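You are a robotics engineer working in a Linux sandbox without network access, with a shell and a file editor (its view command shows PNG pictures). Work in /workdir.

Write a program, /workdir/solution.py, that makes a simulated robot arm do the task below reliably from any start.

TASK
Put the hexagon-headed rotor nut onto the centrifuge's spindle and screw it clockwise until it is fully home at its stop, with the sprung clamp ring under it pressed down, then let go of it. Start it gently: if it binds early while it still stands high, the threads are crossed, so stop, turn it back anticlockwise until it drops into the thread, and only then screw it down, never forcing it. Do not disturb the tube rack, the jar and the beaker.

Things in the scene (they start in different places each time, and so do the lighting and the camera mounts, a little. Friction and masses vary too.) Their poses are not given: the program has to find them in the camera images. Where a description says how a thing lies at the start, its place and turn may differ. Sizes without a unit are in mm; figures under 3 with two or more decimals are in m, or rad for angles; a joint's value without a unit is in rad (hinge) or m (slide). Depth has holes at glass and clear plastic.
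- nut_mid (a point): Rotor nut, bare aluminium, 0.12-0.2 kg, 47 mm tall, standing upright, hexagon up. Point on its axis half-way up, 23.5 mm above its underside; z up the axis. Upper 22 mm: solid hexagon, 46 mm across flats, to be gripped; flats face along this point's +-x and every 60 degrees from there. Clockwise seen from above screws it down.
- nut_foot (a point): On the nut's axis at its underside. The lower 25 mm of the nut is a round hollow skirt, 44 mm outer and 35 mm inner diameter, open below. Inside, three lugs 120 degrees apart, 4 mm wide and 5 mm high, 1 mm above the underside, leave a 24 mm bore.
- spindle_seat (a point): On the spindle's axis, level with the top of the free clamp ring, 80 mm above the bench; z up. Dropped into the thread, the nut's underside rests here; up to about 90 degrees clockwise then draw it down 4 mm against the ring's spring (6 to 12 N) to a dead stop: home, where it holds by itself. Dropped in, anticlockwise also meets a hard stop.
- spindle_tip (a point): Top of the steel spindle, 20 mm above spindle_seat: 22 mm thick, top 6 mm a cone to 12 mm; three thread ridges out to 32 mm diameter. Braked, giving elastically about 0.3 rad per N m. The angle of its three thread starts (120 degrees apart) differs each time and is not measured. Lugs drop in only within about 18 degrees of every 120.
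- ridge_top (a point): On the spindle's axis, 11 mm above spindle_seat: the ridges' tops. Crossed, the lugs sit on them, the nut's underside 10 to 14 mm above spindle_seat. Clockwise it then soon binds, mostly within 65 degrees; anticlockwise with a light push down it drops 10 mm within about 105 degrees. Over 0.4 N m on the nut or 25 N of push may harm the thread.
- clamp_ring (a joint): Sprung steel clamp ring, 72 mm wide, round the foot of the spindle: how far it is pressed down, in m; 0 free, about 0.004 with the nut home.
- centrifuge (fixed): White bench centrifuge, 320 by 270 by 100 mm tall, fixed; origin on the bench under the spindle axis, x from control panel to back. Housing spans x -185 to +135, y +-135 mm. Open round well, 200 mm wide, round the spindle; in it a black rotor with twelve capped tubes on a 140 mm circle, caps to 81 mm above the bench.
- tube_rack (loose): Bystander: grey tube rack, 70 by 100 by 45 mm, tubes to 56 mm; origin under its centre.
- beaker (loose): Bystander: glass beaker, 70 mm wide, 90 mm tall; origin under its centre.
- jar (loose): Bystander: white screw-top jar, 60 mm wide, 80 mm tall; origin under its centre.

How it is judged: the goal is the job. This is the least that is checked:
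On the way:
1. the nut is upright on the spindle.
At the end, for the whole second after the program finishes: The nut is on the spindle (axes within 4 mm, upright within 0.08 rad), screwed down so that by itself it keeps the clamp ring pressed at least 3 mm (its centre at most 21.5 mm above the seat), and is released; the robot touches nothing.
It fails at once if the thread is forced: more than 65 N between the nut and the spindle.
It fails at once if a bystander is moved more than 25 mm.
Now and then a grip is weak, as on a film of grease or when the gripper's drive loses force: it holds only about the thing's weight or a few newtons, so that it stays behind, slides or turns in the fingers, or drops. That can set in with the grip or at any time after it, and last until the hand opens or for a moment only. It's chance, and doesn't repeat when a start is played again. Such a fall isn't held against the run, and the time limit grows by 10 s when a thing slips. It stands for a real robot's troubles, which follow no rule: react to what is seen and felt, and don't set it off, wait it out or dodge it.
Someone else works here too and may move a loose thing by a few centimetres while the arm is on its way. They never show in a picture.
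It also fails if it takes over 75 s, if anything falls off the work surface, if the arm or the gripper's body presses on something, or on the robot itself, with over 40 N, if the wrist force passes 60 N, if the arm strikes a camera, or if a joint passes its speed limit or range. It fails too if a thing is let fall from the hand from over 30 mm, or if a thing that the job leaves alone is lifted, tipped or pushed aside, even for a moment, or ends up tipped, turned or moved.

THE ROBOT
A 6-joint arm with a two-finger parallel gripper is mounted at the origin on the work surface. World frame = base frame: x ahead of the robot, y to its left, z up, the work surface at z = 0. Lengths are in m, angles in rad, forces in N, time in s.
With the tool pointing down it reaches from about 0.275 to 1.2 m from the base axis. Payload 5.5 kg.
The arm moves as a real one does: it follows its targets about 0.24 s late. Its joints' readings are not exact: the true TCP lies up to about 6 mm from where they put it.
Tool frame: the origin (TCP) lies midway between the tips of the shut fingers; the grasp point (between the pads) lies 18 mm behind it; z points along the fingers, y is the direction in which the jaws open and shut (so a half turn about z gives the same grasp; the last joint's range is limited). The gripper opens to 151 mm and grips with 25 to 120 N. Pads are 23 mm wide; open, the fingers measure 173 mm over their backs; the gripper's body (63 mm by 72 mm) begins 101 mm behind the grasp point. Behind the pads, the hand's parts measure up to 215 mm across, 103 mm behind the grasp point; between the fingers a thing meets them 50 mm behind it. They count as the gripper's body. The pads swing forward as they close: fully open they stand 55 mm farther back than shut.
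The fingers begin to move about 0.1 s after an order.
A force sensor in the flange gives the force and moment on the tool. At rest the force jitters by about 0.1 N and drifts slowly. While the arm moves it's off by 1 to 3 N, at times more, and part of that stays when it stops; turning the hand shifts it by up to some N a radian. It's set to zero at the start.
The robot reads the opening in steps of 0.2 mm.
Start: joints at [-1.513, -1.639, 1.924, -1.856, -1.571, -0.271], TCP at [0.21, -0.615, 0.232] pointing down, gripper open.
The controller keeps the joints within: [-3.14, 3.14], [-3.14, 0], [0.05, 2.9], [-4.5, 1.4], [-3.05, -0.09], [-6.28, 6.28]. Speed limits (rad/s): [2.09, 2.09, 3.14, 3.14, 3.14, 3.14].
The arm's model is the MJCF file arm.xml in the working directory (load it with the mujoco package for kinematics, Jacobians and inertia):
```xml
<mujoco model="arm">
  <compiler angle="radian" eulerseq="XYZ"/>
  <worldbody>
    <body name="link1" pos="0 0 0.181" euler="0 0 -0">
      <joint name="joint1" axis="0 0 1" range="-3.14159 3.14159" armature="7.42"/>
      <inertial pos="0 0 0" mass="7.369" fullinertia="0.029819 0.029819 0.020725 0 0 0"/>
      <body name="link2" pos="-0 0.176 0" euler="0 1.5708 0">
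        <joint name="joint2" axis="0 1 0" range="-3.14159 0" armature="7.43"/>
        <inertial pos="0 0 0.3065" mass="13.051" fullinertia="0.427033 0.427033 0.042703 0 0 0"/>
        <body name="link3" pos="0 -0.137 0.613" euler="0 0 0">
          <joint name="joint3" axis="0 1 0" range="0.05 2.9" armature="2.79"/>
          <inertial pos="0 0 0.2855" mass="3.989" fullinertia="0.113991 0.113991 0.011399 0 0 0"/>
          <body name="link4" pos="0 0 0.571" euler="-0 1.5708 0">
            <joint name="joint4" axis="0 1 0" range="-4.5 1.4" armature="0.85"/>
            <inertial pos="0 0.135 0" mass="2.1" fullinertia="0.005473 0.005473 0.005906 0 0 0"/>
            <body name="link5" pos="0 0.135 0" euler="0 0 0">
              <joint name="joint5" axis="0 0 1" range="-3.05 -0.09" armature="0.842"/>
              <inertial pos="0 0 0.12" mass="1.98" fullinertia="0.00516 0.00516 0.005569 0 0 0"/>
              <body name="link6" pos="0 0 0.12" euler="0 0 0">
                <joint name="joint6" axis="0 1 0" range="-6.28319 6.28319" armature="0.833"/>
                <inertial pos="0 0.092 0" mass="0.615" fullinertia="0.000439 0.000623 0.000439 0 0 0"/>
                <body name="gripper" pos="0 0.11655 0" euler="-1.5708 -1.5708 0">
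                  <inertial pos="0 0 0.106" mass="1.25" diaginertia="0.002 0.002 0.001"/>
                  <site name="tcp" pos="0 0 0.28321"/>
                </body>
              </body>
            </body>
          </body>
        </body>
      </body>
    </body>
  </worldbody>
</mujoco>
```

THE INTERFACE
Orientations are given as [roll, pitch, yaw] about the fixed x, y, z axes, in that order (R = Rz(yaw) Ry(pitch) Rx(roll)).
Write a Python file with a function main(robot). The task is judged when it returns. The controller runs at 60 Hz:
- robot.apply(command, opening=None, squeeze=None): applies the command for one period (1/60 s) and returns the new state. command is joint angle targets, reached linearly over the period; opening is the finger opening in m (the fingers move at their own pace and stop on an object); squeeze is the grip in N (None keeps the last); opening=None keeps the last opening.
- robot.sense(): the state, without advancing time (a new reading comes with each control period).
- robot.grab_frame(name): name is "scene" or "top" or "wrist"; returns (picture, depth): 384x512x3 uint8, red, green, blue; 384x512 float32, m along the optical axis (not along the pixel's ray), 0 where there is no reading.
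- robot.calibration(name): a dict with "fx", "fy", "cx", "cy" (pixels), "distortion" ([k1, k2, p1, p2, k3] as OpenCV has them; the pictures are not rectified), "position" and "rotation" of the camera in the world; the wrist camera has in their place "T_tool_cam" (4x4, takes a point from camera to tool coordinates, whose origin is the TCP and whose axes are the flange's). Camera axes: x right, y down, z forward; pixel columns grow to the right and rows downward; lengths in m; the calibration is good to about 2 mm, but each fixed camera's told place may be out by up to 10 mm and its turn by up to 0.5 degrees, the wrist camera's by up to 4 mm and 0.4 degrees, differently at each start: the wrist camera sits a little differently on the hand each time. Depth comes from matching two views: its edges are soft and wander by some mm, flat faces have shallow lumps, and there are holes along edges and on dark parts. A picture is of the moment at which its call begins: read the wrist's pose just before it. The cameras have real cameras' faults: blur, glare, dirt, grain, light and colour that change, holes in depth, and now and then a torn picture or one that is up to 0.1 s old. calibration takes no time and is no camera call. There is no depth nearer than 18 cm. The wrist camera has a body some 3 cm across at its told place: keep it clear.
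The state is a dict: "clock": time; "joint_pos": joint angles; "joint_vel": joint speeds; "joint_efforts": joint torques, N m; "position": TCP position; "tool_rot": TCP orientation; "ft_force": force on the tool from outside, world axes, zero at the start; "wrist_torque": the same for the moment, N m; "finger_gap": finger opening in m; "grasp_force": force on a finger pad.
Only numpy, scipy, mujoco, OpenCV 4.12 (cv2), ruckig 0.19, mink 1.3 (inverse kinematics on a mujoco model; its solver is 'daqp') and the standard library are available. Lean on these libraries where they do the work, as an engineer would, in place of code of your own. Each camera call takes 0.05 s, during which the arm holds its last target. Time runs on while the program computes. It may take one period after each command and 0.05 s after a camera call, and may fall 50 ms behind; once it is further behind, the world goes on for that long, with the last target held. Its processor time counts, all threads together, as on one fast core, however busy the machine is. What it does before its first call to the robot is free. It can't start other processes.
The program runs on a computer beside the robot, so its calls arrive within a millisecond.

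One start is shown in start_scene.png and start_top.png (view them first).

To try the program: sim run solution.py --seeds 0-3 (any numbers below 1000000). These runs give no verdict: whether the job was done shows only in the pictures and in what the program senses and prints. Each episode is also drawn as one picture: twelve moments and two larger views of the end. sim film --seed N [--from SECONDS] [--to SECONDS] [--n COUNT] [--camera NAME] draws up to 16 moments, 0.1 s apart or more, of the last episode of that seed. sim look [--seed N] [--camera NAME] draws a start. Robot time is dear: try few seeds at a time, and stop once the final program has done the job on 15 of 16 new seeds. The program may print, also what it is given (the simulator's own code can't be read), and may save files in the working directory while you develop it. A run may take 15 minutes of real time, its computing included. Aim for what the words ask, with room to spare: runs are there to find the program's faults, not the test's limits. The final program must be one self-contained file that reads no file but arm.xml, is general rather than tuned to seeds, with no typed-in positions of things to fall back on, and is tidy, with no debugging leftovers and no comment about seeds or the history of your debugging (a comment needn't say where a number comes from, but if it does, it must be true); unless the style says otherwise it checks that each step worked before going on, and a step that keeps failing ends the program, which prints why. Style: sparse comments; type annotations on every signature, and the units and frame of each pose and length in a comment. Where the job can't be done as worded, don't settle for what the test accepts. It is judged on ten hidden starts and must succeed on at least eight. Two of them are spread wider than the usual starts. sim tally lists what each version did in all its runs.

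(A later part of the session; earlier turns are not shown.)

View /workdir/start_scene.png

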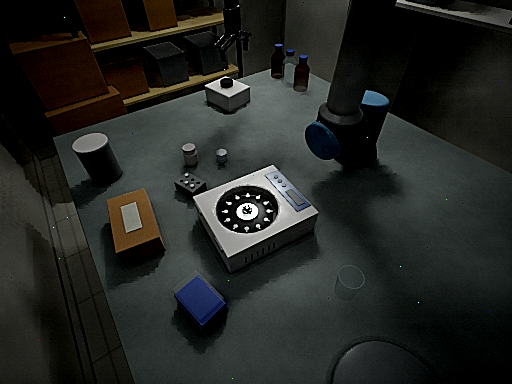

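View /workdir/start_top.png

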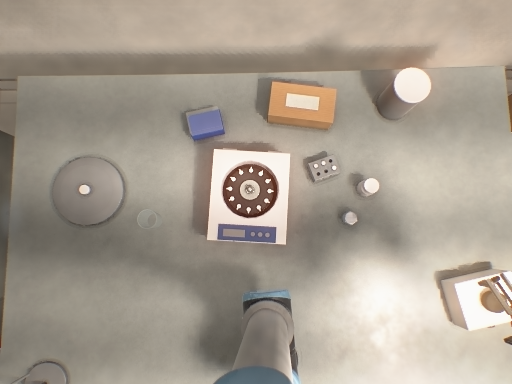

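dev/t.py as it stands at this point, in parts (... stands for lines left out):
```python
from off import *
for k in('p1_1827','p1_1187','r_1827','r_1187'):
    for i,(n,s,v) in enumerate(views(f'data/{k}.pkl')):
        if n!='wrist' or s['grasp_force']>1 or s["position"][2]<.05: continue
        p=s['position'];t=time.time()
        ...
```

```bash
cd /workdir; python - <<'E'
import pickle,numpy as np
for k in('2129','6830','0591'):
    d=pickle.load(open(f'data/r_{k}.pkl','rb'));v=np.abs([s['joint_vel'] for q,s in d['log']])/[2.09,2.09,3.14,3.14,3.14,3.14];t=[s['clock'] for q,s in d['log']]
    print(v.max(0).round(2),[round(t[i],1) for i in v.argmax(0)])
E
for k in 6830 0591 2129 6108 1827 1187; do cp data/r_$k.pkl data/a_$k.pkl; done
cat > solution.py <<'E'
"""Screw the rotor nut onto the centrifuge's spindle.

Lengths are in m, angles in rad, forces in N and moments in N m. Positions are in the
world frame unless a comment says otherwise. A hand pose is the TCP's [x, y, z, yaw, pitch]:
positive yaw is anticlockwise from above, and pitch leans the downward tool about the jaws' axis.
"""
from __future__ import annotations

from collections.abc import Callable
from dataclasses import dataclass
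from itertools import product
from typing import Any, TypeVar

import cv2
import mink
import mujoco
import numpy as np
import ruckig
from scipy import ndimage
from scipy.optimize import least_squares
from scipy.spatial.transform import Rotation

Array = np.ndarray
T = TypeVar("T")

DT = 1 / 60                 # s
IMAGE_SIZE = (512, 384)     # pixels
ATTEMPTS = 8

NUT_HEIGHT = 0.047          # m
NUT_FLATS = 0.046           # m
NUT_REACH = 0.036           # m from the nut's middle, whichever way it lies
NUT_FACE_RADIUS = 0.0225    # m, the round face inside the hexagon's chamfer
RING_FACE_RADIUS = 0.0355   # m, the clamp ring's face inside its bevel
SEAT_HEIGHT = 0.080         # m above the bench
HOUSING_HEIGHT = 0.100      # m above the bench

# Levels are heights (m) of the nut's underside above the spindle's seat.
CARRY_LEVEL = 0.048         # clears the housing even if the nut slides down in the fingers
CLEAR_LEVEL = 0.023         # just above the spindle's tip
LANDED_LEVEL = 0.016        # below this the nut is on the spindle
DROPPED_LEVEL = 0.003       # below this the lugs are in the thread
HOME_LEVEL = -0.0027        # below this the ring is pressed down

LOOK_HEIGHT = 0.2           # m, TCP above the bench
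LOOK_OPENING = 0.085        # m
GRIP_OPENING = 0.068        # m
GRIP_DEPTH = 0.035          # m, upright nut's top above the TCP
GRASP_POINT = 0.018         # m behind the TCP, along the tool
MAX_PITCH = 0.85            # rad
SQUEEZE = 60.0              # N
PUSH = 6.0                  # N
STOP_TORQUE = 0.21          # N m, shows that the dead stop is reached
BIND_TORQUE = 0.29          # N m, the most that is applied on the way there
LEAD = 0.14                 # s, cancels the smooth part of the arm's lag
LEVER = 0.29                # m, force sensor to the nut's foot, along the tool

# Boxes round the hand at GRIP_OPENING: centre and half size (m, tool frame).
HAND_BOXES = np.array([[[0, 0, -0.024], [0.012, 0.046, 0.021]],
                       [[0, 0, -0.085], [0.02, 0.07, 0.04]],
                       [[0, 0, -0.2], [0.04, 0.045, 0.085]],
                       [[0, 0, -0.37], [0.07, 0.07, 0.09]],
                       [[0.081, 0.012, -0.222], [0.025, 0.03, 0.025]]])


class StepFailed(Exception):
    """A step did not work; the message says why."""


def pose_matrix(position: Array, rpy: Array) -> Array:
    """4x4 pose from a position (m) and roll, pitch, yaw (rad), in the frame of the arguments."""
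    pose = np.eye(4)
    pose[:3, :3] = Rotation.from_euler("xyz", rpy).as_matrix()
    pose[:3, 3] = position
    return pose


def tool_axes(yaw: float, pitch: float = 0.0) -> Array:
    """The tool's x, y, z axes as columns, in the world frame."""
    return Rotation.from_euler("xyz", [np.pi, pitch, yaw]).as_matrix()


def wrap(angle: float, period: float = 2 * np.pi) -> float:
    return (angle + period / 2) % period - period / 2


def directions(count: int) -> Array:
    angles = np.arange(count) * 2 * np.pi / count
    return np.c_[np.cos(angles), np.sin(angles)]


def around(points: Array, centre: Array, outer: float, inner: float = 0.0) -> Array:
    """The points (m, world) between two level distances (m) from centre (m, world)."""
    distance = np.hypot(points[:, 0] - centre[0], points[:, 1] - centre[1])
    return points[(distance >= inner) & (distance < outer)]


def fit_plane(points: Array, tolerances: tuple[float, ...]) -> Array:
    """[a, b, c] of z = a x + b y + c (m), leaving out points beyond each tolerance (m) in turn."""
    basis = np.c_[points[:, :2], np.ones(len(points))]
    plane = np.array([0.0, 0.0, np.median(points[:, 2])])
    for tolerance in tolerances:
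        inliers = np.abs(basis @ plane - points[:, 2]) < tolerance
        plane = np.linalg.lstsq(basis[inliers], points[inliers, 2], rcond=None)[0]
    return plane


@dataclass
class View:
    grey: Array         # undistorted picture
    points: Array       # n x 3, m, world
    projection: Array   # 3 x 4, world (m) to pixels

    def circle(self, guess: Array, radius: float, search: float) -> tuple[Array, float]:
        """Centre (m, world) of a level circle of this radius (m) at the height of guess (m, world)
        and within search (m) of it, and the share of its outline that shows as an edge."""
        cell = 0.0005  # m
        reach, size = round(search / cell), radius / cell
        half = reach + round(size) + 8
        corner = guess[:2] - half * cell
        plane = np.array([[cell, 0, corner[0]], [0, cell, corner[1]], [0, 0, guess[2]], [0, 0, 1]])
        flat = cv2.warpPerspective(self.grey, self.projection @ plane, (2 * half + 1,) * 2,
                                   flags=cv2.INTER_CUBIC | cv2.WARP_INVERSE_MAP)
        flat = cv2.GaussianBlur(flat, (0, 0), 0.8)
        gy, gx = np.gradient(flat)
        normals = directions(90)
        votes = np.zeros((2 * reach + 1,) * 2)
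        for normal in normals:
            x, y = np.round(half + normal * size).astype(int)
            window = np.s_[y - reach:y + reach + 1, x - reach:x + reach + 1]
            votes += np.sqrt(np.abs(gx[window] * normal[0] + gy[window] * normal[1]))
        start = np.array(np.unravel_index(votes.argmax(), votes.shape), float)[::-1] + half - reach

        radii = size + np.linspace(-4, 4, 33)
        spokes = start + normals[:, None] * radii[:, None]
        profiles = ndimage.map_coordinates(flat, [spokes[..., 1], spokes[..., 0]], order=3)
        edges = start + normals * radii[np.abs(np.gradient(profiles, axis=1)).argmax(1), None]
        fit = least_squares(lambda c: np.linalg.norm(edges - c[:2], axis=1) - c[2], np.r_[start, size],
                            bounds=([0, 0, size - 1], [np.inf, np.inf, size + 1]), loss="cauchy", f_scale=0.6)
        return np.r_[corner + fit.x[:2] * cell, guess[2]], float(np.mean(np.abs(fit.fun) < 1.0))


class Camera:
    def __init__(self, robot: Any, name: str) -> None:
        self.robot, self.name = robot, name
        told = robot.calibration(name)
        self.on_hand = "T_tool_cam" in told
        # Camera pose (m): in the tool frame if it is on the hand, else in the world.
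        self.mount = (np.array(told["T_tool_cam"]) if self.on_hand
                      else pose_matrix(told["position"], told["rotation"]))
        self.matrix = np.array([[told["fx"], 0, told["cx"]], [0, told["fy"], told["cy"]], [0, 0, 1]])
        self.maps = cv2.initUndistortRectifyMap(self.matrix, np.array(told["distortion"]), None,
                                                self.matrix, IMAGE_SIZE, cv2.CV_32FC1)
        v, u = np.indices(IMAGE_SIZE[::-1])
        self.rays = np.dstack([u, v, np.ones_like(u)]) @ np.linalg.inv(self.matrix).T

    def look(self) -> View:
        pose = self.mount
        if self.on_hand:
            state = self.robot.sense()
            pose = pose_matrix(state["position"], state["tool_rot"]) @ pose
        picture, depth = self.robot.grab_frame(self.name)
        grey = cv2.cvtColor(picture, cv2.COLOR_RGB2GRAY).astype(np.float32)
        depth = cv2.remap(depth, *self.maps, cv2.INTER_NEAREST)
        points = (self.rays * depth[..., None])[depth > 0] @ pose[:3, :3].T + pose[:3, 3]
        return View(cv2.remap(grey, *self.maps, cv2.INTER_LINEAR), points, self.matrix @ np.linalg.inv(pose)[:3])


class HeightMap:
    """Heights (m, world z) of the points below ceiling (m, world z), on a level grid."""

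    CELL = 0.004  # m

    def __init__(self, points: Array, ceiling: float) -> None:
        points = points[(points[:, 2] > -0.02) & (points[:, 2] < ceiling) & (np.abs(points[:, :2]).max(1) < 1.0)]
        if len(points) < 1000:
            raise StepFailed("the camera gives no depth")
        self.corner = points[:, :2].min(0)  # m, world
        heights = np.full(self.index(points).max(0) + 1, -1.0, np.float32)
        np.maximum.at(heights, tuple(self.index(points).T), points[:, 2].astype(np.float32))
        self.seen = heights > -1
        nearest = ndimage.distance_transform_edt(~self.seen, return_distances=False, return_indices=True)
        self.heights = heights[tuple(nearest)]

    def index(self, points: Array) -> Array:
        """Cells of points (m, world)."""
        return np.floor((points[:, :2] - self.corner) / self.CELL).astype(int)

    def places(self) -> Array:
        """x, y (m, world) of every cell."""
        return self.corner + (np.dstack(np.indices(self.heights.shape)) + 0.5) * self.CELL

    def annulus(self, inner: float, outer: float) -> Array:
        """Mask of the cells between two radii (m)."""
        size = int(outer / self.CELL)
        distance = np.hypot(*np.mgrid[-size:size + 1, -size:size + 1]) * self.CELL
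        return ((distance >= inner) & (distance <= outer)).astype(np.uint8)

    def share(self, mask: Array, inner: float, outer: float) -> Array:
        """For each cell, the share of seen cells between two radii (m) of it that lie in mask."""
        kernel = self.annulus(inner, outer).astype(np.float32)
        hits, seen = (cv2.filter2D(m.astype(np.float32), -1, kernel, borderType=cv2.BORDER_CONSTANT)
                      for m in (mask & self.seen, self.seen))
        return hits / np.maximum(seen, 0.4 * kernel.sum())

    def best(self, score: Array, name: str) -> Array:
        """x, y (m, world) of the highest score, and the greatest height close by."""
        cell = np.unravel_index(cv2.GaussianBlur(score, (0, 0), 1).argmax(), score.shape)
        if score[cell] < 0.6:
            raise StepFailed(f"the {name} is not in view")
        return np.r_[self.places()[cell], cv2.dilate(self.heights, self.annulus(0, 0.022))[cell]]

    def relief(self) -> Array:
        """Height (m) of things about as narrow as the nut above their surroundings."""
        return cv2.morphologyEx(self.heights, cv2.MORPH_TOPHAT, self.annulus(0, 0.042))

    def well(self) -> Array:
        rim = self.share(np.abs(self.heights - HOUSING_HEIGHT) < 0.01, 0.105, 0.13)
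        return self.best(rim * self.share(np.abs(self.heights - 0.07) < 0.02, 0.04, 0.095), "centrifuge")

    def nut(self) -> Array:
        relief = self.relief()
        peak = cv2.dilate(relief, self.annulus(0, 0.02))
        body = self.share(relief > 0.018, 0, 0.021) * ((peak > 0.038) & (peak < 0.07))
        return self.best(body * self.share(relief < 0.025, 0.037, 0.046), "nut")

    def surface(self) -> Array:
        """Surface points (m, world), without the strays that depth has along edges."""
        heights = cv2.morphologyEx(self.heights, cv2.MORPH_OPEN, np.ones((3, 3), np.uint8))
        return np.c_[self.places()[self.seen], heights[self.seen]]

    def update(self, newer: HeightMap) -> None:
        points = newer.surface()
        cells = self.index(points)
        inside = np.all((cells >= 0) & (cells < self.heights.shape), axis=1)
        self.heights[tuple(cells[inside].T)] = points[inside, 2]
        self.seen[tuple(cells[inside].T)] = True

    def erase(self, foot: Array, radius: float) -> None:
        """Cut down to foot (m, world) what lies within radius (m) of it."""
        near = np.linalg.norm(self.places() - foot[:2], axis=2) < radius
        self.heights[near] = np.minimum(self.heights[near], foot[2])
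        self.seen |= near

    def free_spot(self, near: Array, room: float) -> Array:
        """x, y (m, world) closest to near (m, world), in easy reach, with room (m) of bare bench round it."""
        blocked = ndimage.binary_opening((self.heights > 0.015) | ~self.seen, np.ones((3, 3)))
        places = self.places()
        reach = np.linalg.norm(places, axis=2)
        shortfall = np.maximum(room - ndimage.distance_transform_edt(~blocked) * self.CELL, 0)
        cost = np.linalg.norm(places - near[:2], axis=2) + 20 * shortfall + 10 * ((reach < 0.36) | (reach > 0.75))
        return places[np.unravel_index(cost.argmin(), cost.shape)]


@dataclass
class Nut:
    middle: Array           # m, world
    axis: Array             # unit vector, world, from the foot to the hexagon
    flat: float | None      # rad, world: where one flat faces, if the nut stands upright

    @property
    def top(self) -> Array:
        """Middle of the hexagon's end face (m, world)."""
        return self.middle + self.axis * NUT_HEIGHT / 2


def measure_seat(view: View, guess: Array) -> Array:
    """Middle of the clamp ring's face (m, world), near guess (m, world)."""
    centre, _ = view.circle(np.r_[guess[:2], SEAT_HEIGHT], RING_FACE_RADIUS, 0.03)
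    face = around(view.points, centre, 0.033, 0.021)
    if len(face) < 200:
        raise StepFailed("no depth on the clamp ring")
    centre, quality = view.circle(np.r_[centre[:2], np.median(face[:, 2])], RING_FACE_RADIUS, 0.005)
    if quality < 0.6 or abs(centre[2] - SEAT_HEIGHT) > 0.012:
        raise StepFailed("the clamp ring is not in view")
    return centre


def measure_upright(view: View, guess: Array) -> Nut:
    """The nut standing hexagon up at guess (m, world)."""
    core = around(view.points, guess, 0.017)
    if len(core) < 100:
        raise StepFailed("no depth on the nut")
    plane = fit_plane(core, (0.008, 0.003, 0.0015))
    near = around(view.points, guess, NUT_REACH)
    face = near[np.abs(near[:, :2] @ plane[:2] + plane[2] - near[:, 2]) < 0.003]
    if len(face) < 100 or np.hypot(*plane[:2]) > 0.12:
        raise StepFailed("the nut's top is not level")
    middle = np.mean(np.percentile(face[:, :2], [1, 99], axis=0), axis=0)
    top, quality = view.circle(np.r_[middle, middle @ plane[:2] + plane[2]], NUT_FACE_RADIUS, 0.006)
    normals = directions(72)
    extent = np.percentile((face[:, :2] - top[:2]) @ normals.T, 99.5, axis=0)
    widths = extent[:36] + extent[36:]
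    if quality < 0.35 or widths.min() < 0.039 or widths.max() > 0.06:
        raise StepFailed("no nut stands hexagon up there")
    flat = np.angle(-np.mean(extent * (normals @ [1, 1j]) ** 6)) / 6
    return Nut(top - [0, 0, NUT_HEIGHT / 2], np.array([0.0, 0.0, 1.0]), float(flat))


def nut_distance(points: Array) -> Array:
    """Signed distance (m) to the nut's surface of points (m) in the frame of nut_mid."""
    def box(across: Array, along: Array) -> Array:
        return np.hypot(np.maximum(across, 0), np.maximum(along, 0)) + np.minimum(np.maximum(across, along), 0)

    level, z = points[:, :2], points[:, 2]
    head = box((level @ directions(6).T).max(1) - NUT_FLATS / 2, np.abs(z - 0.0125) - 0.011)
    skirt = box(np.abs(np.linalg.norm(level, axis=1) - 0.01975) - 0.00225, np.abs(z + 0.011) - 0.0125)
    return np.minimum(head, skirt)


def measure_fallen(view: View, ground: HeightMap, guess: Array) -> Nut:
    """The nut lying any way up, with its highest part near guess (m, world)."""
    points = around(view.points, guess, NUT_REACH)
    points = points[np.abs(points[:, 2] - guess[2] + 0.012) < 0.02]
    points = points[ground.relief()[tuple(np.minimum(ground.index(points), np.subtract(ground.seen.shape, 1)).T)] > 0.014]
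    if len(points) < 300:
        raise StepFailed("no depth on the nut")
    points = points[::len(points) // 300]

    def misfit(pose: Array) -> Array:
        """Of a position (m, world) and rotation vector."""
        return nut_distance((points - pose[:3]) @ Rotation.from_rotvec(pose[3:]).as_matrix())

    middle = np.r_[points[:, :2].mean(0), np.percentile(points[:, 2], 98) - 0.025]
    starts = [(0, 0), (0, 180), (30, 180), *product(range(0, 360, 45), (90,)), *product(range(20, 360, 90), (40, 140))]
    fit = min((least_squares(misfit, np.r_[middle, Rotation.from_euler("ZY", start, degrees=True).as_rotvec()],
                             x_scale=[0.02] * 3 + [1] * 3, loss="cauchy", f_scale=0.0015, max_nfev=25)
               for start in starts), key=lambda result: result.cost)
    if np.mean(np.abs(fit.fun) < 0.002) < 0.6:
        raise StepFailed("what lies there is not shaped like the nut")
    return Nut(fit.x[:3], Rotation.from_rotvec(fit.x[3:]).apply([0, 0, 1]), None)


def clearance(points: Array, hand: Array) -> float:
    """Least distance (m) between points (m, world) and the hand at a hand pose."""
    local = (around(points, hand, 0.4) - hand[:3]) @ tool_axes(*hand[3:])
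    return min(float(np.linalg.norm(np.maximum(np.abs(local - centre) - half, 0), axis=1).min(initial=1.0))
               for centre, half in HAND_BOXES)


def plan_turn(nut: Nut, obstacles: Array) -> tuple[Array, float, float]:
    """How to bring a fallen nut as near to upright as one grip can, clear of obstacles (m, world):
    the hand pose to grip at, the pitch to let go at, and the nut's middle behind the TCP (m, along the tool)."""
    options = []
    heading = np.arctan2(nut.axis[1], nut.axis[0])
    for turn, pitch, behind in product(np.arange(12) * np.pi / 6, (0, 0.4, -0.4, 0.75, -0.75),
                                       (GRASP_POINT, GRASP_POINT - 0.009)):
        yaw = wrap(heading + turn)
        along, across, down = nut.axis @ tool_axes(yaw)
        pointing = tool_axes(yaw, pitch)[:, 2]
        hand = np.r_[nut.middle + behind * pointing, yaw, pitch]
        if abs(across) > 0.26 or np.linalg.norm((hand[:3] - 0.4 * pointing)[:2]) < 0.33:
            continue
        lean = np.arctan2(along, -down)
        for rest in np.sign(lean) * np.array([0, np.pi / 2, np.pi]):
            end = pitch - lean + rest
            if abs(end) < MAX_PITCH + 0.15:
                cost = 3 * abs(rest) + 3 * abs(across) + pitch ** 2 + end ** 2 + 0.1 * abs(yaw) - 20 * behind
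                options.append((cost, hand, float(np.clip(end, -MAX_PITCH, MAX_PITCH)), behind))
                break
    for _, hand, end, behind in sorted(options, key=lambda option: option[0]):
        if clearance(obstacles, hand) > 0.002:
            return hand, end, behind
    raise StepFailed("no room for the fingers round the nut")


class Arm:
    def __init__(self, robot: Any, model: mujoco.MjModel) -> None:
        self.robot = robot
        self.state = robot.sense()
        self.config = mink.Configuration(model, self.state["joint_pos"])
        self.task = mink.FrameTask("tcp", "site", position_cost=1.0, orientation_cost=1.0)
        self.goal = np.r_[self.state["position"], self.state["tool_rot"][2], 0.0]  # hand pose
        self.opening = self.state["finger_gap"]  # m
        self.readings: list[Array] = []  # 1, cos(yaw), sin(yaw), then the raw load
        self.bias = np.zeros((3, 4))

    def step(self, goal: Array) -> None:
        """One control period towards a hand pose."""
        command = goal + (goal - self.goal) * LEAD / DT
        self.goal = np.array(goal)
        self.task.set_target(mink.SE3.from_matrix(pose_matrix(command[:3], np.r_[np.pi, command[4], command[3]])))
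        for _ in range(2):
            self.config.integrate_inplace(mink.solve_ik(self.config, [self.task], 1.0, "daqp", 1e-9), 1.0)
        self.state = self.robot.apply(self.config.q, opening=self.opening, squeeze=SQUEEZE)
        # Side forces show more cleanly in the moments than in the force reading.
        yaw, moment = self.state["tool_rot"][2], self.state["wrist_torque"]
        self.readings.append(np.array([1, np.cos(yaw), np.sin(yaw), -moment[1] / LEVER, moment[0] / LEVER,
                                       self.state["ft_force"][2], moment[2]]))

    def hold(self, seconds: float) -> None:
        for _ in range(round(seconds / DT)):
            self.step(self.goal)

    def move(self, goal: Array, speed: float = 0.45, acceleration: float = 1.2,
             alarm: Callable[[], bool] | None = None) -> bool:
        """Straight to a hand pose (m/s, m/s^2). Brakes and returns False if alarm goes off."""
        leaning = goal[4] != 0 or abs(self.goal[4]) > 1e-6
        travelling = np.linalg.norm(goal[:2] - self.goal[:2]) > 0.05
        request, output = ruckig.InputParameter(5), ruckig.OutputParameter(5)
        request.current_position, request.target_position = list(self.goal), list(goal)
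        request.max_velocity = [speed] * 3 + [1.0 if leaning else 1.4 if travelling else 2.0, 0.7]
        request.max_acceleration = [acceleration] * 3 + [6.0, 2.5]
        request.max_jerk = [6 * acceleration] * 3 + [40.0, 15.0]
        request.synchronization = ruckig.Synchronization.Phase
        planner, result, braking = ruckig.Ruckig(5, DT), ruckig.Result.Working, False
        while result == ruckig.Result.Working:
            result = planner.update(request, output)
            self.step(np.array(output.new_position))
            output.pass_to_input(request)
            if alarm and not braking and alarm():
                braking, result = True, ruckig.Result.Working
                request.control_interface = ruckig.ControlInterface.Velocity
                request.max_acceleration, request.max_jerk = [2.5] * 3 + [6.0] * 2, [30.0] * 3 + [60.0] * 2
        return not braking

    def move_z(self, z: float, speed: float = 0.3, acceleration: float = 1.2,
               alarm: Callable[[], bool] | None = None) -> bool:
        """Straight up or down to a TCP height (m, world)."""
        return self.move(np.r_[self.goal[:2], z, self.goal[3:]], speed, acceleration, alarm)

    def load(self, samples: int = 3) -> Array:
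        """Force x, y, z (N) and moment about z (N m) on the tool, in world axes."""
        recent = np.mean(self.readings[-samples:], axis=0)
        return recent[3:] - recent[:3] @ self.bias

    def learn_bias(self, since: int) -> None:
        """Fit the sensor's shift with yaw to the readings taken while the hand turned freely."""
        data = np.array(self.readings[since:])
        self.bias = np.linalg.lstsq(data[:, :3], data[:, 3:], rcond=None)[0]

    def tare(self) -> None:
        self.bias[0] += self.load(12)


class Job:
    def __init__(self, robot: Any, model: mujoco.MjModel) -> None:
        self.arm = Arm(robot, model)
        self.top, self.scene, self.wrist = (Camera(robot, name) for name in ("top", "scene", "wrist"))
        self.parked = self.arm.goal.copy()  # hand pose that leaves the bench in view
        self.ground: HeightMap      # everything on the bench but the nut
        self.seat = np.zeros(3)     # m, world: spindle_seat
        self.depth = GRIP_DEPTH     # m, held nut's top above the TCP
        self.gap = NUT_FLATS        # m, finger opening on the held nut
        self.aloft = False          # the nut has been lifted and is not yet over the spindle's tip

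    def say(self, message: str) -> None:
        print(f"{self.arm.state['clock']:5.1f} s  {message}")

    def see(self, measure: Callable[[View], T]) -> T:
        """A measurement from the wrist camera, on a new picture if one is spoilt."""
        for _ in range(2):
            try:
                return measure(self.wrist.look())
            except StepFailed:
                self.arm.hold(0.05)
        return measure(self.wrist.look())

    def survey(self, find: Callable[[HeightMap], Array]) -> tuple[Array, HeightMap]:
        """Rough place (m, world) of a thing, and the map it was found on, from the fixed cameras."""
        for camera in (self.top, self.top, self.scene, self.scene):
            points = camera.look().points
            bench = points[np.abs(points[:, 2]) < 0.03][::13]
            plane = fit_plane(bench, (0.03, 0.012, 0.006, 0.005))
            points[:, 2] -= points[:, :2] @ plane[:2] + plane[2]
            try:
                ground = HeightMap(points, 0.3)
                return find(ground), ground
            except StepFailed as error:
                failure = error
        raise failure

    def locate_spindle(self, well: Array) -> None:
        """Look at the clamp ring, near well (m, world), from three sides. That separates its
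        place from the wrist camera's mounting error, and shows the force sensor's shift."""
        seen, equations, since = [], [], 0
        for yaw in (-2.1, 0.0, 2.1):
            self.arm.move(np.r_[well[:2], 0.145, yaw, 0])
            self.arm.hold(0.35)
            since = since or len(self.arm.readings)
            seen.append(self.see(lambda view: measure_seat(view, well)))
            equations.append(np.c_[np.eye(2), -tool_axes(yaw)[:2, :2]])
        rings = np.array(seen)
        fit, residual = np.linalg.lstsq(np.vstack(equations), rings[:, :2].ravel(), rcond=None)[:2]
        if np.sqrt(residual[0]) > 0.001:
            raise StepFailed("the views of the clamp ring disagree")
        self.seat = np.r_[fit[:2], np.median(rings[:, 2])]
        self.wrist.mount[:2, 3] += fit[2:]
        self.arm.learn_bias(since)

    def on_spindle(self, nut: Nut) -> bool:
        return bool(np.linalg.norm(nut.middle[:2] - self.seat[:2]) < 0.007 and nut.axis[2] > 0.98
                    and nut.top[2] - NUT_HEIGHT - self.seat[2] < LANDED_LEVEL)

    def hover(self, place: Array, z: float, yaw: float) -> None:
        """Come to rest over place (m, world) with the TCP at z (m, world)."""
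        self.arm.opening = LOOK_OPENING
        self.arm.move(np.r_[place[:2], z, yaw, 0])
        self.arm.hold(0.3)

    def below(self, view: View) -> HeightMap:
        return HeightMap(around(view.points, self.arm.goal, 0.25), self.arm.goal[2] - 0.005)

    def spot_nut(self, view: View) -> Array:
        """Rough place (m, world) of the nut's highest part."""
        heights = around(view.points, self.seat, 0.017)[:, 2]
        if len(heights) > 100 and np.median(heights) > self.seat[2] + 0.035:
            return np.r_[self.seat[:2], np.median(heights)]
        return self.below(view).nut()

    def study_nut(self, view: View, fallen: bool) -> Nut:
        ground, place = self.below(view), self.spot_nut(view)
        nut = measure_fallen(view, ground, place) if fallen else measure_upright(view, place)
        self.ground.update(ground)
        self.ground.erase(nut.middle - [0, 0, NUT_HEIGHT / 2], NUT_REACH + 0.003)
        return nut

    def find_nut(self, guess: Array, yaw: float) -> Nut:
        """Look for the nut near guess (m, world), and failing that on the whole bench."""
        self.hover(guess, LOOK_HEIGHT, yaw)
        try:
            place = self.see(self.spot_nut)
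        except StepFailed as error:
            self.say(f"{error}: searching the bench")
            self.arm.move(self.parked)
            self.hover(self.survey(HeightMap.nut)[0], LOOK_HEIGHT, yaw)
            place = self.see(self.spot_nut)
        self.hover(place, place[2] + 0.085, yaw)
        try:
            return self.see(lambda view: self.study_nut(view, fallen=False))
        except StepFailed:
            return self.study_nut(self.wrist.look(), fallen=True)

    def close_on(self, hand: Array, speed: float) -> None:
        """Go to a hand pose round the nut at speed (m/s) and grip."""
        arm = self.arm
        arm.opening = GRIP_OPENING
        arm.tare()
        if not arm.move(hand, speed, 0.8, lambda: np.linalg.norm(arm.load()[:3]) > 12):
            raise StepFailed("the fingers met something on the way to the nut")
        arm.hold(0.45)
        arm.tare()
        # Close slowly, so that the pads do not strike the nut.
        for opening in np.r_[np.linspace(0.057, 0.042, 24), 0.03]:
            arm.opening = opening
            arm.step(arm.goal)
        arm.hold(0.35)
        self.gap = arm.state["finger_gap"]
        if not self.holding():
            raise StepFailed("the fingers closed on nothing")

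    def grip_yaw(self, nut: Nut) -> float | None:
        """Yaw (rad, world) of the roomiest grip from above on two flats, if there is one."""
        if nut.flat is None:
            return None
        tcp = nut.top - [0, 0, GRIP_DEPTH]  # m, world
        obstacles = self.ground.surface()
        obstacles = obstacles[obstacles[:, 2] > tcp[2]]
        yaws = wrap(nut.flat + np.pi / 2, np.pi / 3) + np.pi / 3 * np.arange(-1, 2)
        room = np.array([clearance(obstacles, np.r_[tcp, yaw, 0]) for yaw in yaws])
        choice = np.argmax(np.minimum(room, 0.025) - 0.002 * np.abs(yaws))
        return float(yaws[choice]) if room[choice] > 0.002 else None

    def grip(self, nut: Nut, yaw: float) -> None:
        self.arm.move(np.r_[nut.top[:2], self.arm.goal[2], yaw, 0])
        self.hover(nut.top, nut.top[2] + 0.035, yaw)
        closer = self.see(lambda view: measure_upright(view, nut.top))
        twist = wrap(closer.flat - nut.flat, np.pi / 3)
        if np.linalg.norm(closer.top - nut.top) > 0.005 or abs(twist) > 0.25:
            raise StepFailed("the nut has moved")
        self.close_on(np.r_[closer.top - [0, 0, GRIP_DEPTH], yaw + twist / 2, 0], 0.12)
        self.depth = GRIP_DEPTH
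        if abs(self.gap - NUT_FLATS) > 0.003:
            raise StepFailed("the fingers did not close on the nut's flats")
        self.track()

    def holding(self) -> bool:
        return self.arm.state["finger_gap"] > NUT_FLATS - 0.007

    def slipping(self) -> bool:
        state = self.arm.state
        return abs(state["finger_gap"] - self.gap) > 0.001 or state["grasp_force"] < 0.5 * SQUEEZE

    def track(self) -> tuple[Array, float]:
        """Look at the upright nut in the fingers and update depth. Returns its top's x, y from the
        TCP (m, world axes) and its tilt (rad), or zeros where glare hides them."""
        tcp, view = self.arm.state["position"], self.wrist.look()
        if not self.holding():
            raise StepFailed("the nut has slipped out of the fingers")
        face = around(view.points, tcp, 0.018) - tcp
        face = face[face[:, 2] > -0.005]
        if len(face) < 300:
            return np.zeros(2), 0.0
        plane = fit_plane(face, (0.008, 0.003, 0.0015))
        self.depth = float(plane[2])
        top, quality = view.circle(tcp + [0, 0, self.depth], NUT_FACE_RADIUS, 0.006)
        return (top - tcp)[:2] if quality > 0.45 else np.zeros(2), float(np.hypot(*plane[:2]))

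    def level(self) -> float:
        """Height (m) of the held nut's underside above the seat."""
        return float(self.arm.state["position"][2] + self.depth - NUT_HEIGHT - self.seat[2])

    def hand_z(self, level: float) -> float:
        """TCP height (m, world) that puts the held nut's underside at level (m above the seat)."""
        return float(self.seat[2] + level + NUT_HEIGHT - self.depth)

    def carry(self) -> None:
        """Bring the upright nut from where it was gripped to just above the spindle's tip."""
        arm = self.arm
        arm.move_z(arm.goal[2] + 0.008, 0.1, 0.5)
        arm.hold(0.15)
        self.track()
        if self.depth < GRIP_DEPTH - 0.004 or self.slipping():
            raise StepFailed("the grip is too weak to lift the nut")

        self.aloft = True
        lifted = arm.move_z(max(self.hand_z(CARRY_LEVEL), arm.goal[2]), 0.3, 1.0, self.slipping)
        if lifted:
            self.track()
        # Once over the centrifuge, the spindle is the best place for a slipping nut.
        if not lifted or self.depth < GRIP_DEPTH - 0.004 or not arm.move(
                np.r_[self.seat[:2], arm.goal[2], 0, 0], 0.3, 1.2,
                lambda: self.slipping() and np.linalg.norm((arm.goal - np.r_[self.seat, 0, 0])[:2]) > 0.25):
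            raise StepFailed("the nut slips in the fingers")
        arm.hold(0.2)
        offset, tilt = self.track()
        if tilt > 0.09:
            raise StepFailed("the nut hangs askew in the fingers")
        arm.move(np.r_[self.seat[:2] - offset, self.hand_z(CLEAR_LEVEL), 0, 0], 0.08, 0.5)
        self.aloft = False
        arm.hold(0.45)
        arm.tare()
        self.track()
        self.gap = arm.state["finger_gap"]

    def work(self, spin: Callable[[Array], float], done: Callable[[Array], bool],
             seconds: float, failure: str) -> None:
        """Push down lightly, give way sideways and turn at spin(load) rad/s until done(load)."""
        arm, depth = self.arm, self.depth
        for tick in range(1, round(seconds / DT)):
            load = arm.load()
            if done(load):
                return
            if np.linalg.norm(load[:3]) > 18:
                raise StepFailed("the nut is jammed")
            rate = spin(load)
            sink = 0.005 if load[2] < 1.5 and rate == 0 else 0.00045 * (PUSH - load[2])  # m/s
            sideways = np.clip(0.0003 * load[:2], -0.003, 0.003)  # m/s, world
            arm.step(arm.goal + DT * np.r_[sideways, -sink, rate, 0])
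            # Taking a picture pauses the control, so not while torque is building up.
            if tick % 30 == 0 and abs(load[3]) < 0.15:
                self.track()
            if abs(self.depth - depth) > 0.003 or self.slipping():
                raise StepFailed("the nut slips in the fingers")
        raise StepFailed(failure)

    def screw(self) -> None:
        arm = self.arm
        self.work(lambda load: 0.0,
                  lambda load: self.level() < (LANDED_LEVEL if load[2] > 3.5 else 0.001),
                  8.0, "the nut does not go onto the spindle")
        offset, _ = self.track()
        if np.linalg.norm(offset) > 0.002 or self.depth < GRIP_DEPTH - 0.012:
            raise StepFailed("the nut needs a better grip")

        if self.level() > DROPPED_LEVEL:
            self.say(f"the nut stands {1000 * self.level():.0f} mm high, crossed: turning it back")
            self.work(lambda load: 0.42 if load[2] > 3 and load[3] > -0.15 else 0.0,
                      lambda load: self.level() < DROPPED_LEVEL - 0.001,
                      10.0, "the nut does not drop into the thread")
            self.track()
        if self.level() > DROPPED_LEVEL:
            raise StepFailed("the nut slid in the fingers instead of dropping")

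        self.say("the nut is in the thread: screwing it down")
        self.work(lambda load: -0.35 if self.level() > HOME_LEVEL and load[3] < 0.17 else -0.2,
                  lambda load: load[3] > (STOP_TORQUE if self.level() < HOME_LEVEL else BIND_TORQUE),
                  10.0, "the nut meets no stop")
        # Turn back only as far as the spindle's brake has given.
        arm.move(arm.goal + [0, 0, 0, 0.06, 0])
        self.track()
        if self.level() > HOME_LEVEL:
            arm.move(arm.goal + [0, 0, 0, 0.1, 0])
            raise StepFailed("the nut binds short of home")

    def stand_up(self, nut: Nut) -> None:
        """Take a fallen or hemmed-in nut to bare bench, turning it towards upright on the way."""
        arm = self.arm
        obstacles = self.ground.surface()
        hand, pitch, behind = plan_turn(nut, obstacles)
        self.say(f"the nut leans {np.degrees(np.arccos(nut.axis[2])):.0f} degrees: setting it down afresh")
        start = hand - np.r_[0.06 * tool_axes(*hand[3:])[:, 2], 0, 0]  # hand pose
        high = max(arm.goal[2], start[2], 0.16)  # m, world z
        arm.move(np.r_[start[:2], high, hand[3], 0])
        arm.move(start, 0.2)
        arm.hold(0.3)
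        self.close_on(hand, 0.05)

        spot = self.ground.free_spot(nut.middle, 0.15)
        middle = np.r_[spot, self.seat[2] - SEAT_HEIGHT + 0.029]  # m, world: a little above the bench
        obstacles = obstacles[obstacles[:, 2] > 0.015]
        ends = [np.r_[middle + behind * tool_axes(yaw, pitch)[:, 2], yaw, pitch]
                for yaw in hand[3] + wrap(np.arange(8) * np.pi / 4)]
        end = max((end for end in ends if np.linalg.norm((end[:3] - 0.4 * tool_axes(*end[3:])[:, 2])[:2]) > 0.35),
                  key=lambda end: min(clearance(obstacles, end), 0.05) - 0.005 * abs(end[3] - hand[3]))
        # On the spot there is no need to lift it over anything.
        if np.linalg.norm(spot - nut.middle[:2]) > 0.02 or abs(end[3] - hand[3]) > 0.1:
            arm.move_z(max(hand[2] + 0.04, 0.15), 0.2, 0.8)
            arm.move(np.r_[end[:2], arm.goal[2], end[3], 0], 0.25, 0.8)
        else:
            arm.move_z(hand[2] + 0.03, 0.2, 0.8)
        arm.move(end + [0, 0, 0.03, 0, 0], 0.2, 0.8)
        arm.move(end, 0.04, 0.5, lambda: arm.load()[2] > 12)
        arm.hold(0.15)

    def set_down(self) -> None:
        """Stand the upright nut on the nearest bare bench."""
        arm = self.arm
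        spot = self.ground.free_spot(arm.goal, 0.08)
        if self.level() > CARRY_LEVEL - 0.03 and np.linalg.norm(spot - arm.goal[:2]) > 0.01:
            arm.move(np.r_[spot, arm.goal[2:]], 0.3, 1.2)
        for above in (0.03, 0.005):  # m, nut's underside above the floor under it
            self.track()
            floor = around(self.ground.surface(), arm.goal, 0.025)[:, 2].max(initial=self.seat[2] - SEAT_HEIGHT)
            arm.move_z(min(floor + above + NUT_HEIGHT - self.depth, arm.goal[2]), 0.2, 0.8)
        arm.hold(0.15)

    def let_go(self) -> None:
        arm = self.arm
        if self.aloft:
            self.aloft = False
            try:
                self.set_down()
            except StepFailed as error:
                self.say(str(error))
        arm.opening = GRIP_OPENING
        arm.hold(0.5)
        if abs(arm.goal[4]) > 1e-6:
            arm.move(arm.goal - np.r_[0.06 * tool_axes(*arm.goal[3:])[:, 2], 0, 0], 0.2)
        arm.move(np.r_[arm.goal[:2], LOOK_HEIGHT, arm.goal[3], 0], 0.3)

    def run(self) -> None:
        well, self.ground = self.survey(HeightMap.well)
        guess, _ = self.survey(HeightMap.nut)
        self.ground.erase(np.r_[guess[:2], 0], 0.045)
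        try:
            self.locate_spindle(well)
        except StepFailed as error:
            self.say(f"{error}: looking again")
            self.locate_spindle(well)
        self.ground.corner += (self.seat - well)[:2]

        tightened, misses = False, 0
        for _ in range(ATTEMPTS):
            try:
                nut = self.find_nut(guess, (0.0, 1.0, -1.0)[misses % 3])
                if nut.flat is None and self.on_spindle(nut):
                    raise StepFailed("the nut on the spindle is not seen clearly")
            except StepFailed as error:
                self.say(str(error))
                guess, misses = self.arm.goal, misses + 1
                continue
            level = nut.top[2] - NUT_HEIGHT - self.seat[2]  # m above the seat
            if tightened and self.on_spindle(nut) and level < HOME_LEVEL:
                self.say(f"done: the nut is home, {-1000 * level:.1f} mm below the free ring's top")
                return
            guess, tightened = nut.middle, False
            try:
                yaw = self.grip_yaw(nut)
                if yaw is not None:
                    self.grip(nut, yaw)
                    if not self.on_spindle(nut):
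                        self.carry()
                    self.screw()
                    tightened = True
                elif self.on_spindle(nut):
                    raise StepFailed("no room for the fingers round the nut")
                else:
                    self.stand_up(nut)
            except StepFailed as error:
                self.say(str(error))
            guess = self.arm.goal
            self.let_go()
        raise StepFailed(f"the nut is not home after {ATTEMPTS} attempts")


def main(robot: Any) -> None:
    job = Job(robot, mujoco.MjModel.from_xml_path("arm.xml"))
    try:
        job.run()
    except StepFailed as error:
        job.say(f"giving up: {error}")
E
cat > dev/t.py <<'E'
from off import *
np.set_printoptions(precision=3,suppress=True)
ob=S.HeightMap.best
def best(s,score,name):
    sc=score.copy();i=np.unravel_index(S.cv2.GaussianBlur(sc,(0,0),1).argmax(),sc.shape);a=sc[i];sc[np.linalg.norm(s.places()-s.places()[i],axis=2)<.07]=0
    j=np.unravel_index(sc.argmax(),sc.shape);print('[%s %.2f next %.2f at %s]'%(name,a,sc[j],s.places()[j]),end=' ');return ob(s,score,name)
S.HeightMap.best=best
for k in sys.argv[1:]:
    print('==',k);last=-9
    for i,(n,s,v) in enumerate(views(f'data/{k}.pkl')):
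        p=s['position'];t=time.time()
        if n=='wrist' and (s['finger_gap']>.1 or s['finger_gap']<.08 or p[2]<.12 or s['clock']-last<.9): continue
        last=s['clock'];print(n,'%.1f'%last,end=' ')
        try:
            if n!='wrist':
                P=v.points;pl=S.fit_plane(P[abs(P[:,2])<.03][::13],(.03,.012,.006,.005));P[:,2]-=P[:,:2]@pl[:2]+pl[2];G=S.HeightMap(P,.3);print(G.nut(),end='')
            else:
                g=S.HeightMap(S.around(v.points,p,.25),p[2]-.005);pl=g.nut();print(pl,end=' ')
                try: nut=S.measure_upright(v,pl);print('UP',nut.middle,end='')
                except S.StepFailed as e:
                    nut=S.measure_fallen(v,g,pl);print('FALLEN',nut.middle,nut.axis,end='');G.update(g);G.erase(nut.middle-[0,0,.0235],.039);print(S.plan_turn(nut,G.surface()),end='')
        except S.StepFailed as e: print(e,end='')
        print(' %.2fs'%(time.time()-t))
E
python dev/t.py a_6830 a_0591 a_2129 a_6108 p1_1827 p1_1187
```

```text
[0.51 0.26 0.14 0.18 0.   0.79] [17.7, 20.6, 20.6, 13.0, 1.7, 14.1]
[0.61 0.3  0.16 0.24 0.   0.64] [7.5, 7.2, 26.0, 14.4, 12.3, 9.1]
[0.58 0.29 0.16 0.19 0.   0.64] [22.8, 21.8, 21.8, 14.3, 16.6, 3.6]
== a_6830
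top 0.0 [nut 1.00 next 0.88 at [ 0.211 -0.731]] [ 0.335 -0.271  0.053] 0.08s
top 0.1 [nut 1.00 next 0.99 at [ 0.194 -0.735]] [ 0.338 -0.271  0.052] 0.07s
wrist 8.4 [nut 0.97 next 0.31 at [ 0.374 -0.355]] [ 0.33  -0.239  0.053] UP [ 0.327 -0.239  0.027] 0.04s
wrist 15.2 [nut 1.00 next 0.27 at [ 0.26  -0.124]] [ 0.324 -0.236  0.053] UP [ 0.328 -0.239  0.027] 0.04s
wrist 23.2 [nut 0.82 next 0.72 at [0.614 0.018]] [ 0.43  -0.074  0.049] FALLEN [ 0.42  -0.076  0.025] [-0.604 -0.797 -0.007](array([ 0.427, -0.067,  0.012,  0.922, -0.75 ]), 0.827954211113999, 0.018) 0.75s
top 25.4 [nut 1.00 next 0.85 at [0.556 0.237]] [ 0.42  -0.087  0.048] 0.08s
wrist 27.5 [nut 0.99 next 0.39 at [ 0.37  -0.156]] [ 0.418 -0.076  0.051] FALLEN [ 0.42  -0.076  0.026] [-0.623 -0.782 -0.023](array([ 0.428, -0.067,  0.012,  0.898, -0.75 ]), 0.8440915600833787, 0.018) 0.54s
wrist 28.4 [nut 0.99 next 0.52 at [0.572 0.015]] [ 0.42  -0.081  0.052] FALLEN [ 0.421 -0.076  0.026] [-0.601 -0.8    0.004](array([ 0.428, -0.066,  0.012,  0.927, -0.75 ]), 0.8165428026169557, 0.018) 0.44s
wrist 29.7 [nut 0.99 next 0.44 at [0.574 0.011]] [ 0.418 -0.077  0.051] FALLEN [ 0.42  -0.076  0.025] [-0.622 -0.783 -0.016](array([ 0.428, -0.067,  0.012,  0.899, -0.75 ]), 0.837069753310637, 0.018) 0.40s
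wrist 30.6 [nut 0.98 next 0.33 at [0.57  0.015]] [ 0.418 -0.077  0.051] FALLEN [ 0.42  -0.076  0.026] [-0.625 -0.781 -0.01 ](array([ 0.428, -0.067,  0.012,  0.896, -0.75 ]), 0.8306085711385862, 0.018) 0.59s
wrist 34.6 [nut 1.00 next 0.37 at [ 0.319 -0.059]] [ 0.419 -0.079  0.051] FALLEN [ 0.419 -0.076  0.025] [-0.622 -0.783 -0.017](array([ 0.426, -0.067,  0.012,  0.899, -0.75 ]), 0.8375490508989969, 0.018) 0.59s
== a_0591
top 0.0 [nut 1.00 next 0.96 at [ 0.187 -0.729]] [ 0.399 -0.317  0.051] 0.10s
top 0.1 [nut 1.00 next 0.89 at [ 0.195 -0.722]] [ 0.399 -0.318  0.053] 0.10s
wrist 8.8 [nut 0.99 next 0.31 at [ 0.292 -0.309]] [ 0.404 -0.317  0.051] UP [ 0.408 -0.317  0.024] 0.05s
wrist 18.5 [nut 0.95 next 0.94 at [0.639 0.044]] [0.579 0.164 0.132] FALLEN [0.577 0.167 0.102] [-0.174  0.28  -0.944](array([ 0.584,  0.156,  0.089, -1.015, -0.75 ]), 0.4851498082181456, 0.018) 0.59s
top 21.1 [nut 0.98 next 0.86 at [0.454 0.117]] [0.574 0.169 0.126] 0.10s
wrist 23.7 [nut 0.93 next 0.78 at [0.477 0.111]] [0.581 0.167 0.132] FALLEN [0.577 0.166 0.102] [-0.175  0.308 -0.935](array([ 0.581,  0.16 ,  0.085, -1.054, -0.4  ]), 0.808953124186504, 0.018) 0.60s
== a_2129
top 0.0 [nut 1.00 next 1.00 at [ 0.189 -0.735]] [ 0.573 -0.187  0.053] 0.10s
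top 0.1 [nut 1.00 next 0.99 at [ 0.189 -0.736]] [ 0.577 -0.184  0.054] 0.12s
wrist 7.7 [nut 1.00 next 0.81 at [ 0.587 -0.095]] [ 0.575 -0.183  0.051] UP [ 0.58  -0.179  0.025] 0.07s
wrist 16.5 [nut 0.81 next 0.78 at [0.774 0.017]] [0.666 0.129 0.103] FALLEN [0.664 0.126 0.08 ] [ 0.986 -0.077 -0.146]no room for the fingers round the nut 0.73s
top 18.8 [nut 0.94 next 0.90 at [ 0.184 -0.733]] [0.604 0.127 0.107] 0.11s
wrist 21.4 [nut 0.99 next 0.82 at [0.773 0.026]] [ 0.641 -0.058  0.136] FALLEN [ 0.641 -0.065  0.106] [-0.155 -0.882 -0.444](array([ 0.641, -0.069,  0.098,  1.397,  0.4  ]), 0.85, 0.009) 0.82s
== a_6108
top 0.0 [nut 1.00 next 1.00 at [ 0.195 -0.737]] [ 0.395 -0.305  0.053] 0.12s
top 0.1 [nut 1.00 next 0.96 at [ 0.198 -0.741]] [ 0.398 -0.309  0.054] 0.11s
wrist 8.7 [nut 0.99 next 0.27 at [ 0.278 -0.314]] [ 0.398 -0.302  0.055] UP [ 0.396 -0.299  0.028] 0.05s
wrist 25.3 [nut 1.00 next 0.81 at [0.684 0.134]] [0.56  0.178 0.135] UP [0.562 0.182 0.109] 0.06s
wrist 27.0 [nut 1.00 next 0.77 at [0.689 0.206]] [0.561 0.182 0.134] UP [0.563 0.181 0.109] 0.04s
wrist 37.8 [nut 1.00 next 0.91 at [0.682 0.169]] [0.562 0.185 0.131] UP [0.562 0.181 0.105] 0.05s
== p1_1827
top 0.0 [nut 1.00 next 1.00 at [ 0.191 -0.714]] [ 0.423 -0.146  0.053] 0.12s
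scene 0.1 [nut 0.93 next 0.85 at [0.638 0.034]] [ 0.434 -0.166  0.052] 0.14s
wrist 3.4 [nut 0.93 next 0.44 at [0.694 0.179]] [0.654 0.035 0.106] FALLEN [0.655 0.037 0.079] [-0.013  0.017  1.   ]no room for the fingers round the nut 1.49s
wrist 5.3 [nut 0.89 next 0.76 at [0.656 0.036]] [0.692 0.192 0.106] FALLEN [0.69  0.19  0.101] [0.007 0.019 1.   ](array([ 0.69 ,  0.19 ,  0.083, -0.864,  0.   ]), 0.010182642655526177, 0.018) 0.59s
wrist 7.2 [nut 0.81 next 0.80 at [0.58  0.257]] [0.512 0.237 0.104] FALLEN [0.52  0.234 0.078] [-0.    -0.015  1.   ]no room for the fingers round the nut 1.41s
wrist 15.2 [nut 0.99 next 0.31 at [ 0.336 -0.182]] [ 0.432 -0.158  0.052] UP [ 0.432 -0.16   0.026] 0.05s
== p1_1187
top 0.0 [nut 1.00 next 0.97 at [ 0.212 -0.722]] [ 0.364 -0.374  0.048] 0.08s
scene 0.1 [nut 0.83 next 0.86 at [ 0.356 -0.357]] [ 0.68  -0.017  0.105] 0.11s
wrist 3.1 [nut 0.80 next 0.68 at [0.711 0.03 ]] [ 0.523 -0.038  0.104] FALLEN [ 0.528 -0.035  0.077] [0.    0.011 1.   ]no room for the fingers round the nut 1.19s
wrist 5.1 [nut 0.87 next 0.80 at [0.714 0.048]] [ 0.586 -0.06   0.104] FALLEN [ 0.592 -0.056  0.078] [-0.006 -0.003  1.   ]no room for the fingers round the nut 1.30s
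wrist 7.0 [nut 0.97 next 0.81 at [0.676 0.158]] [0.716 0.05  0.105] FALLEN [0.715 0.056 0.079] [-0.018  0.002  1.   ]no room for the fingers round the nut 1.43s
wrist 15.3 [nut 1.00 next 0.36 at [ 0.259 -0.423]] [ 0.371 -0.383  0.051] UP [ 0.373 -0.383  0.025] 0.05s
```

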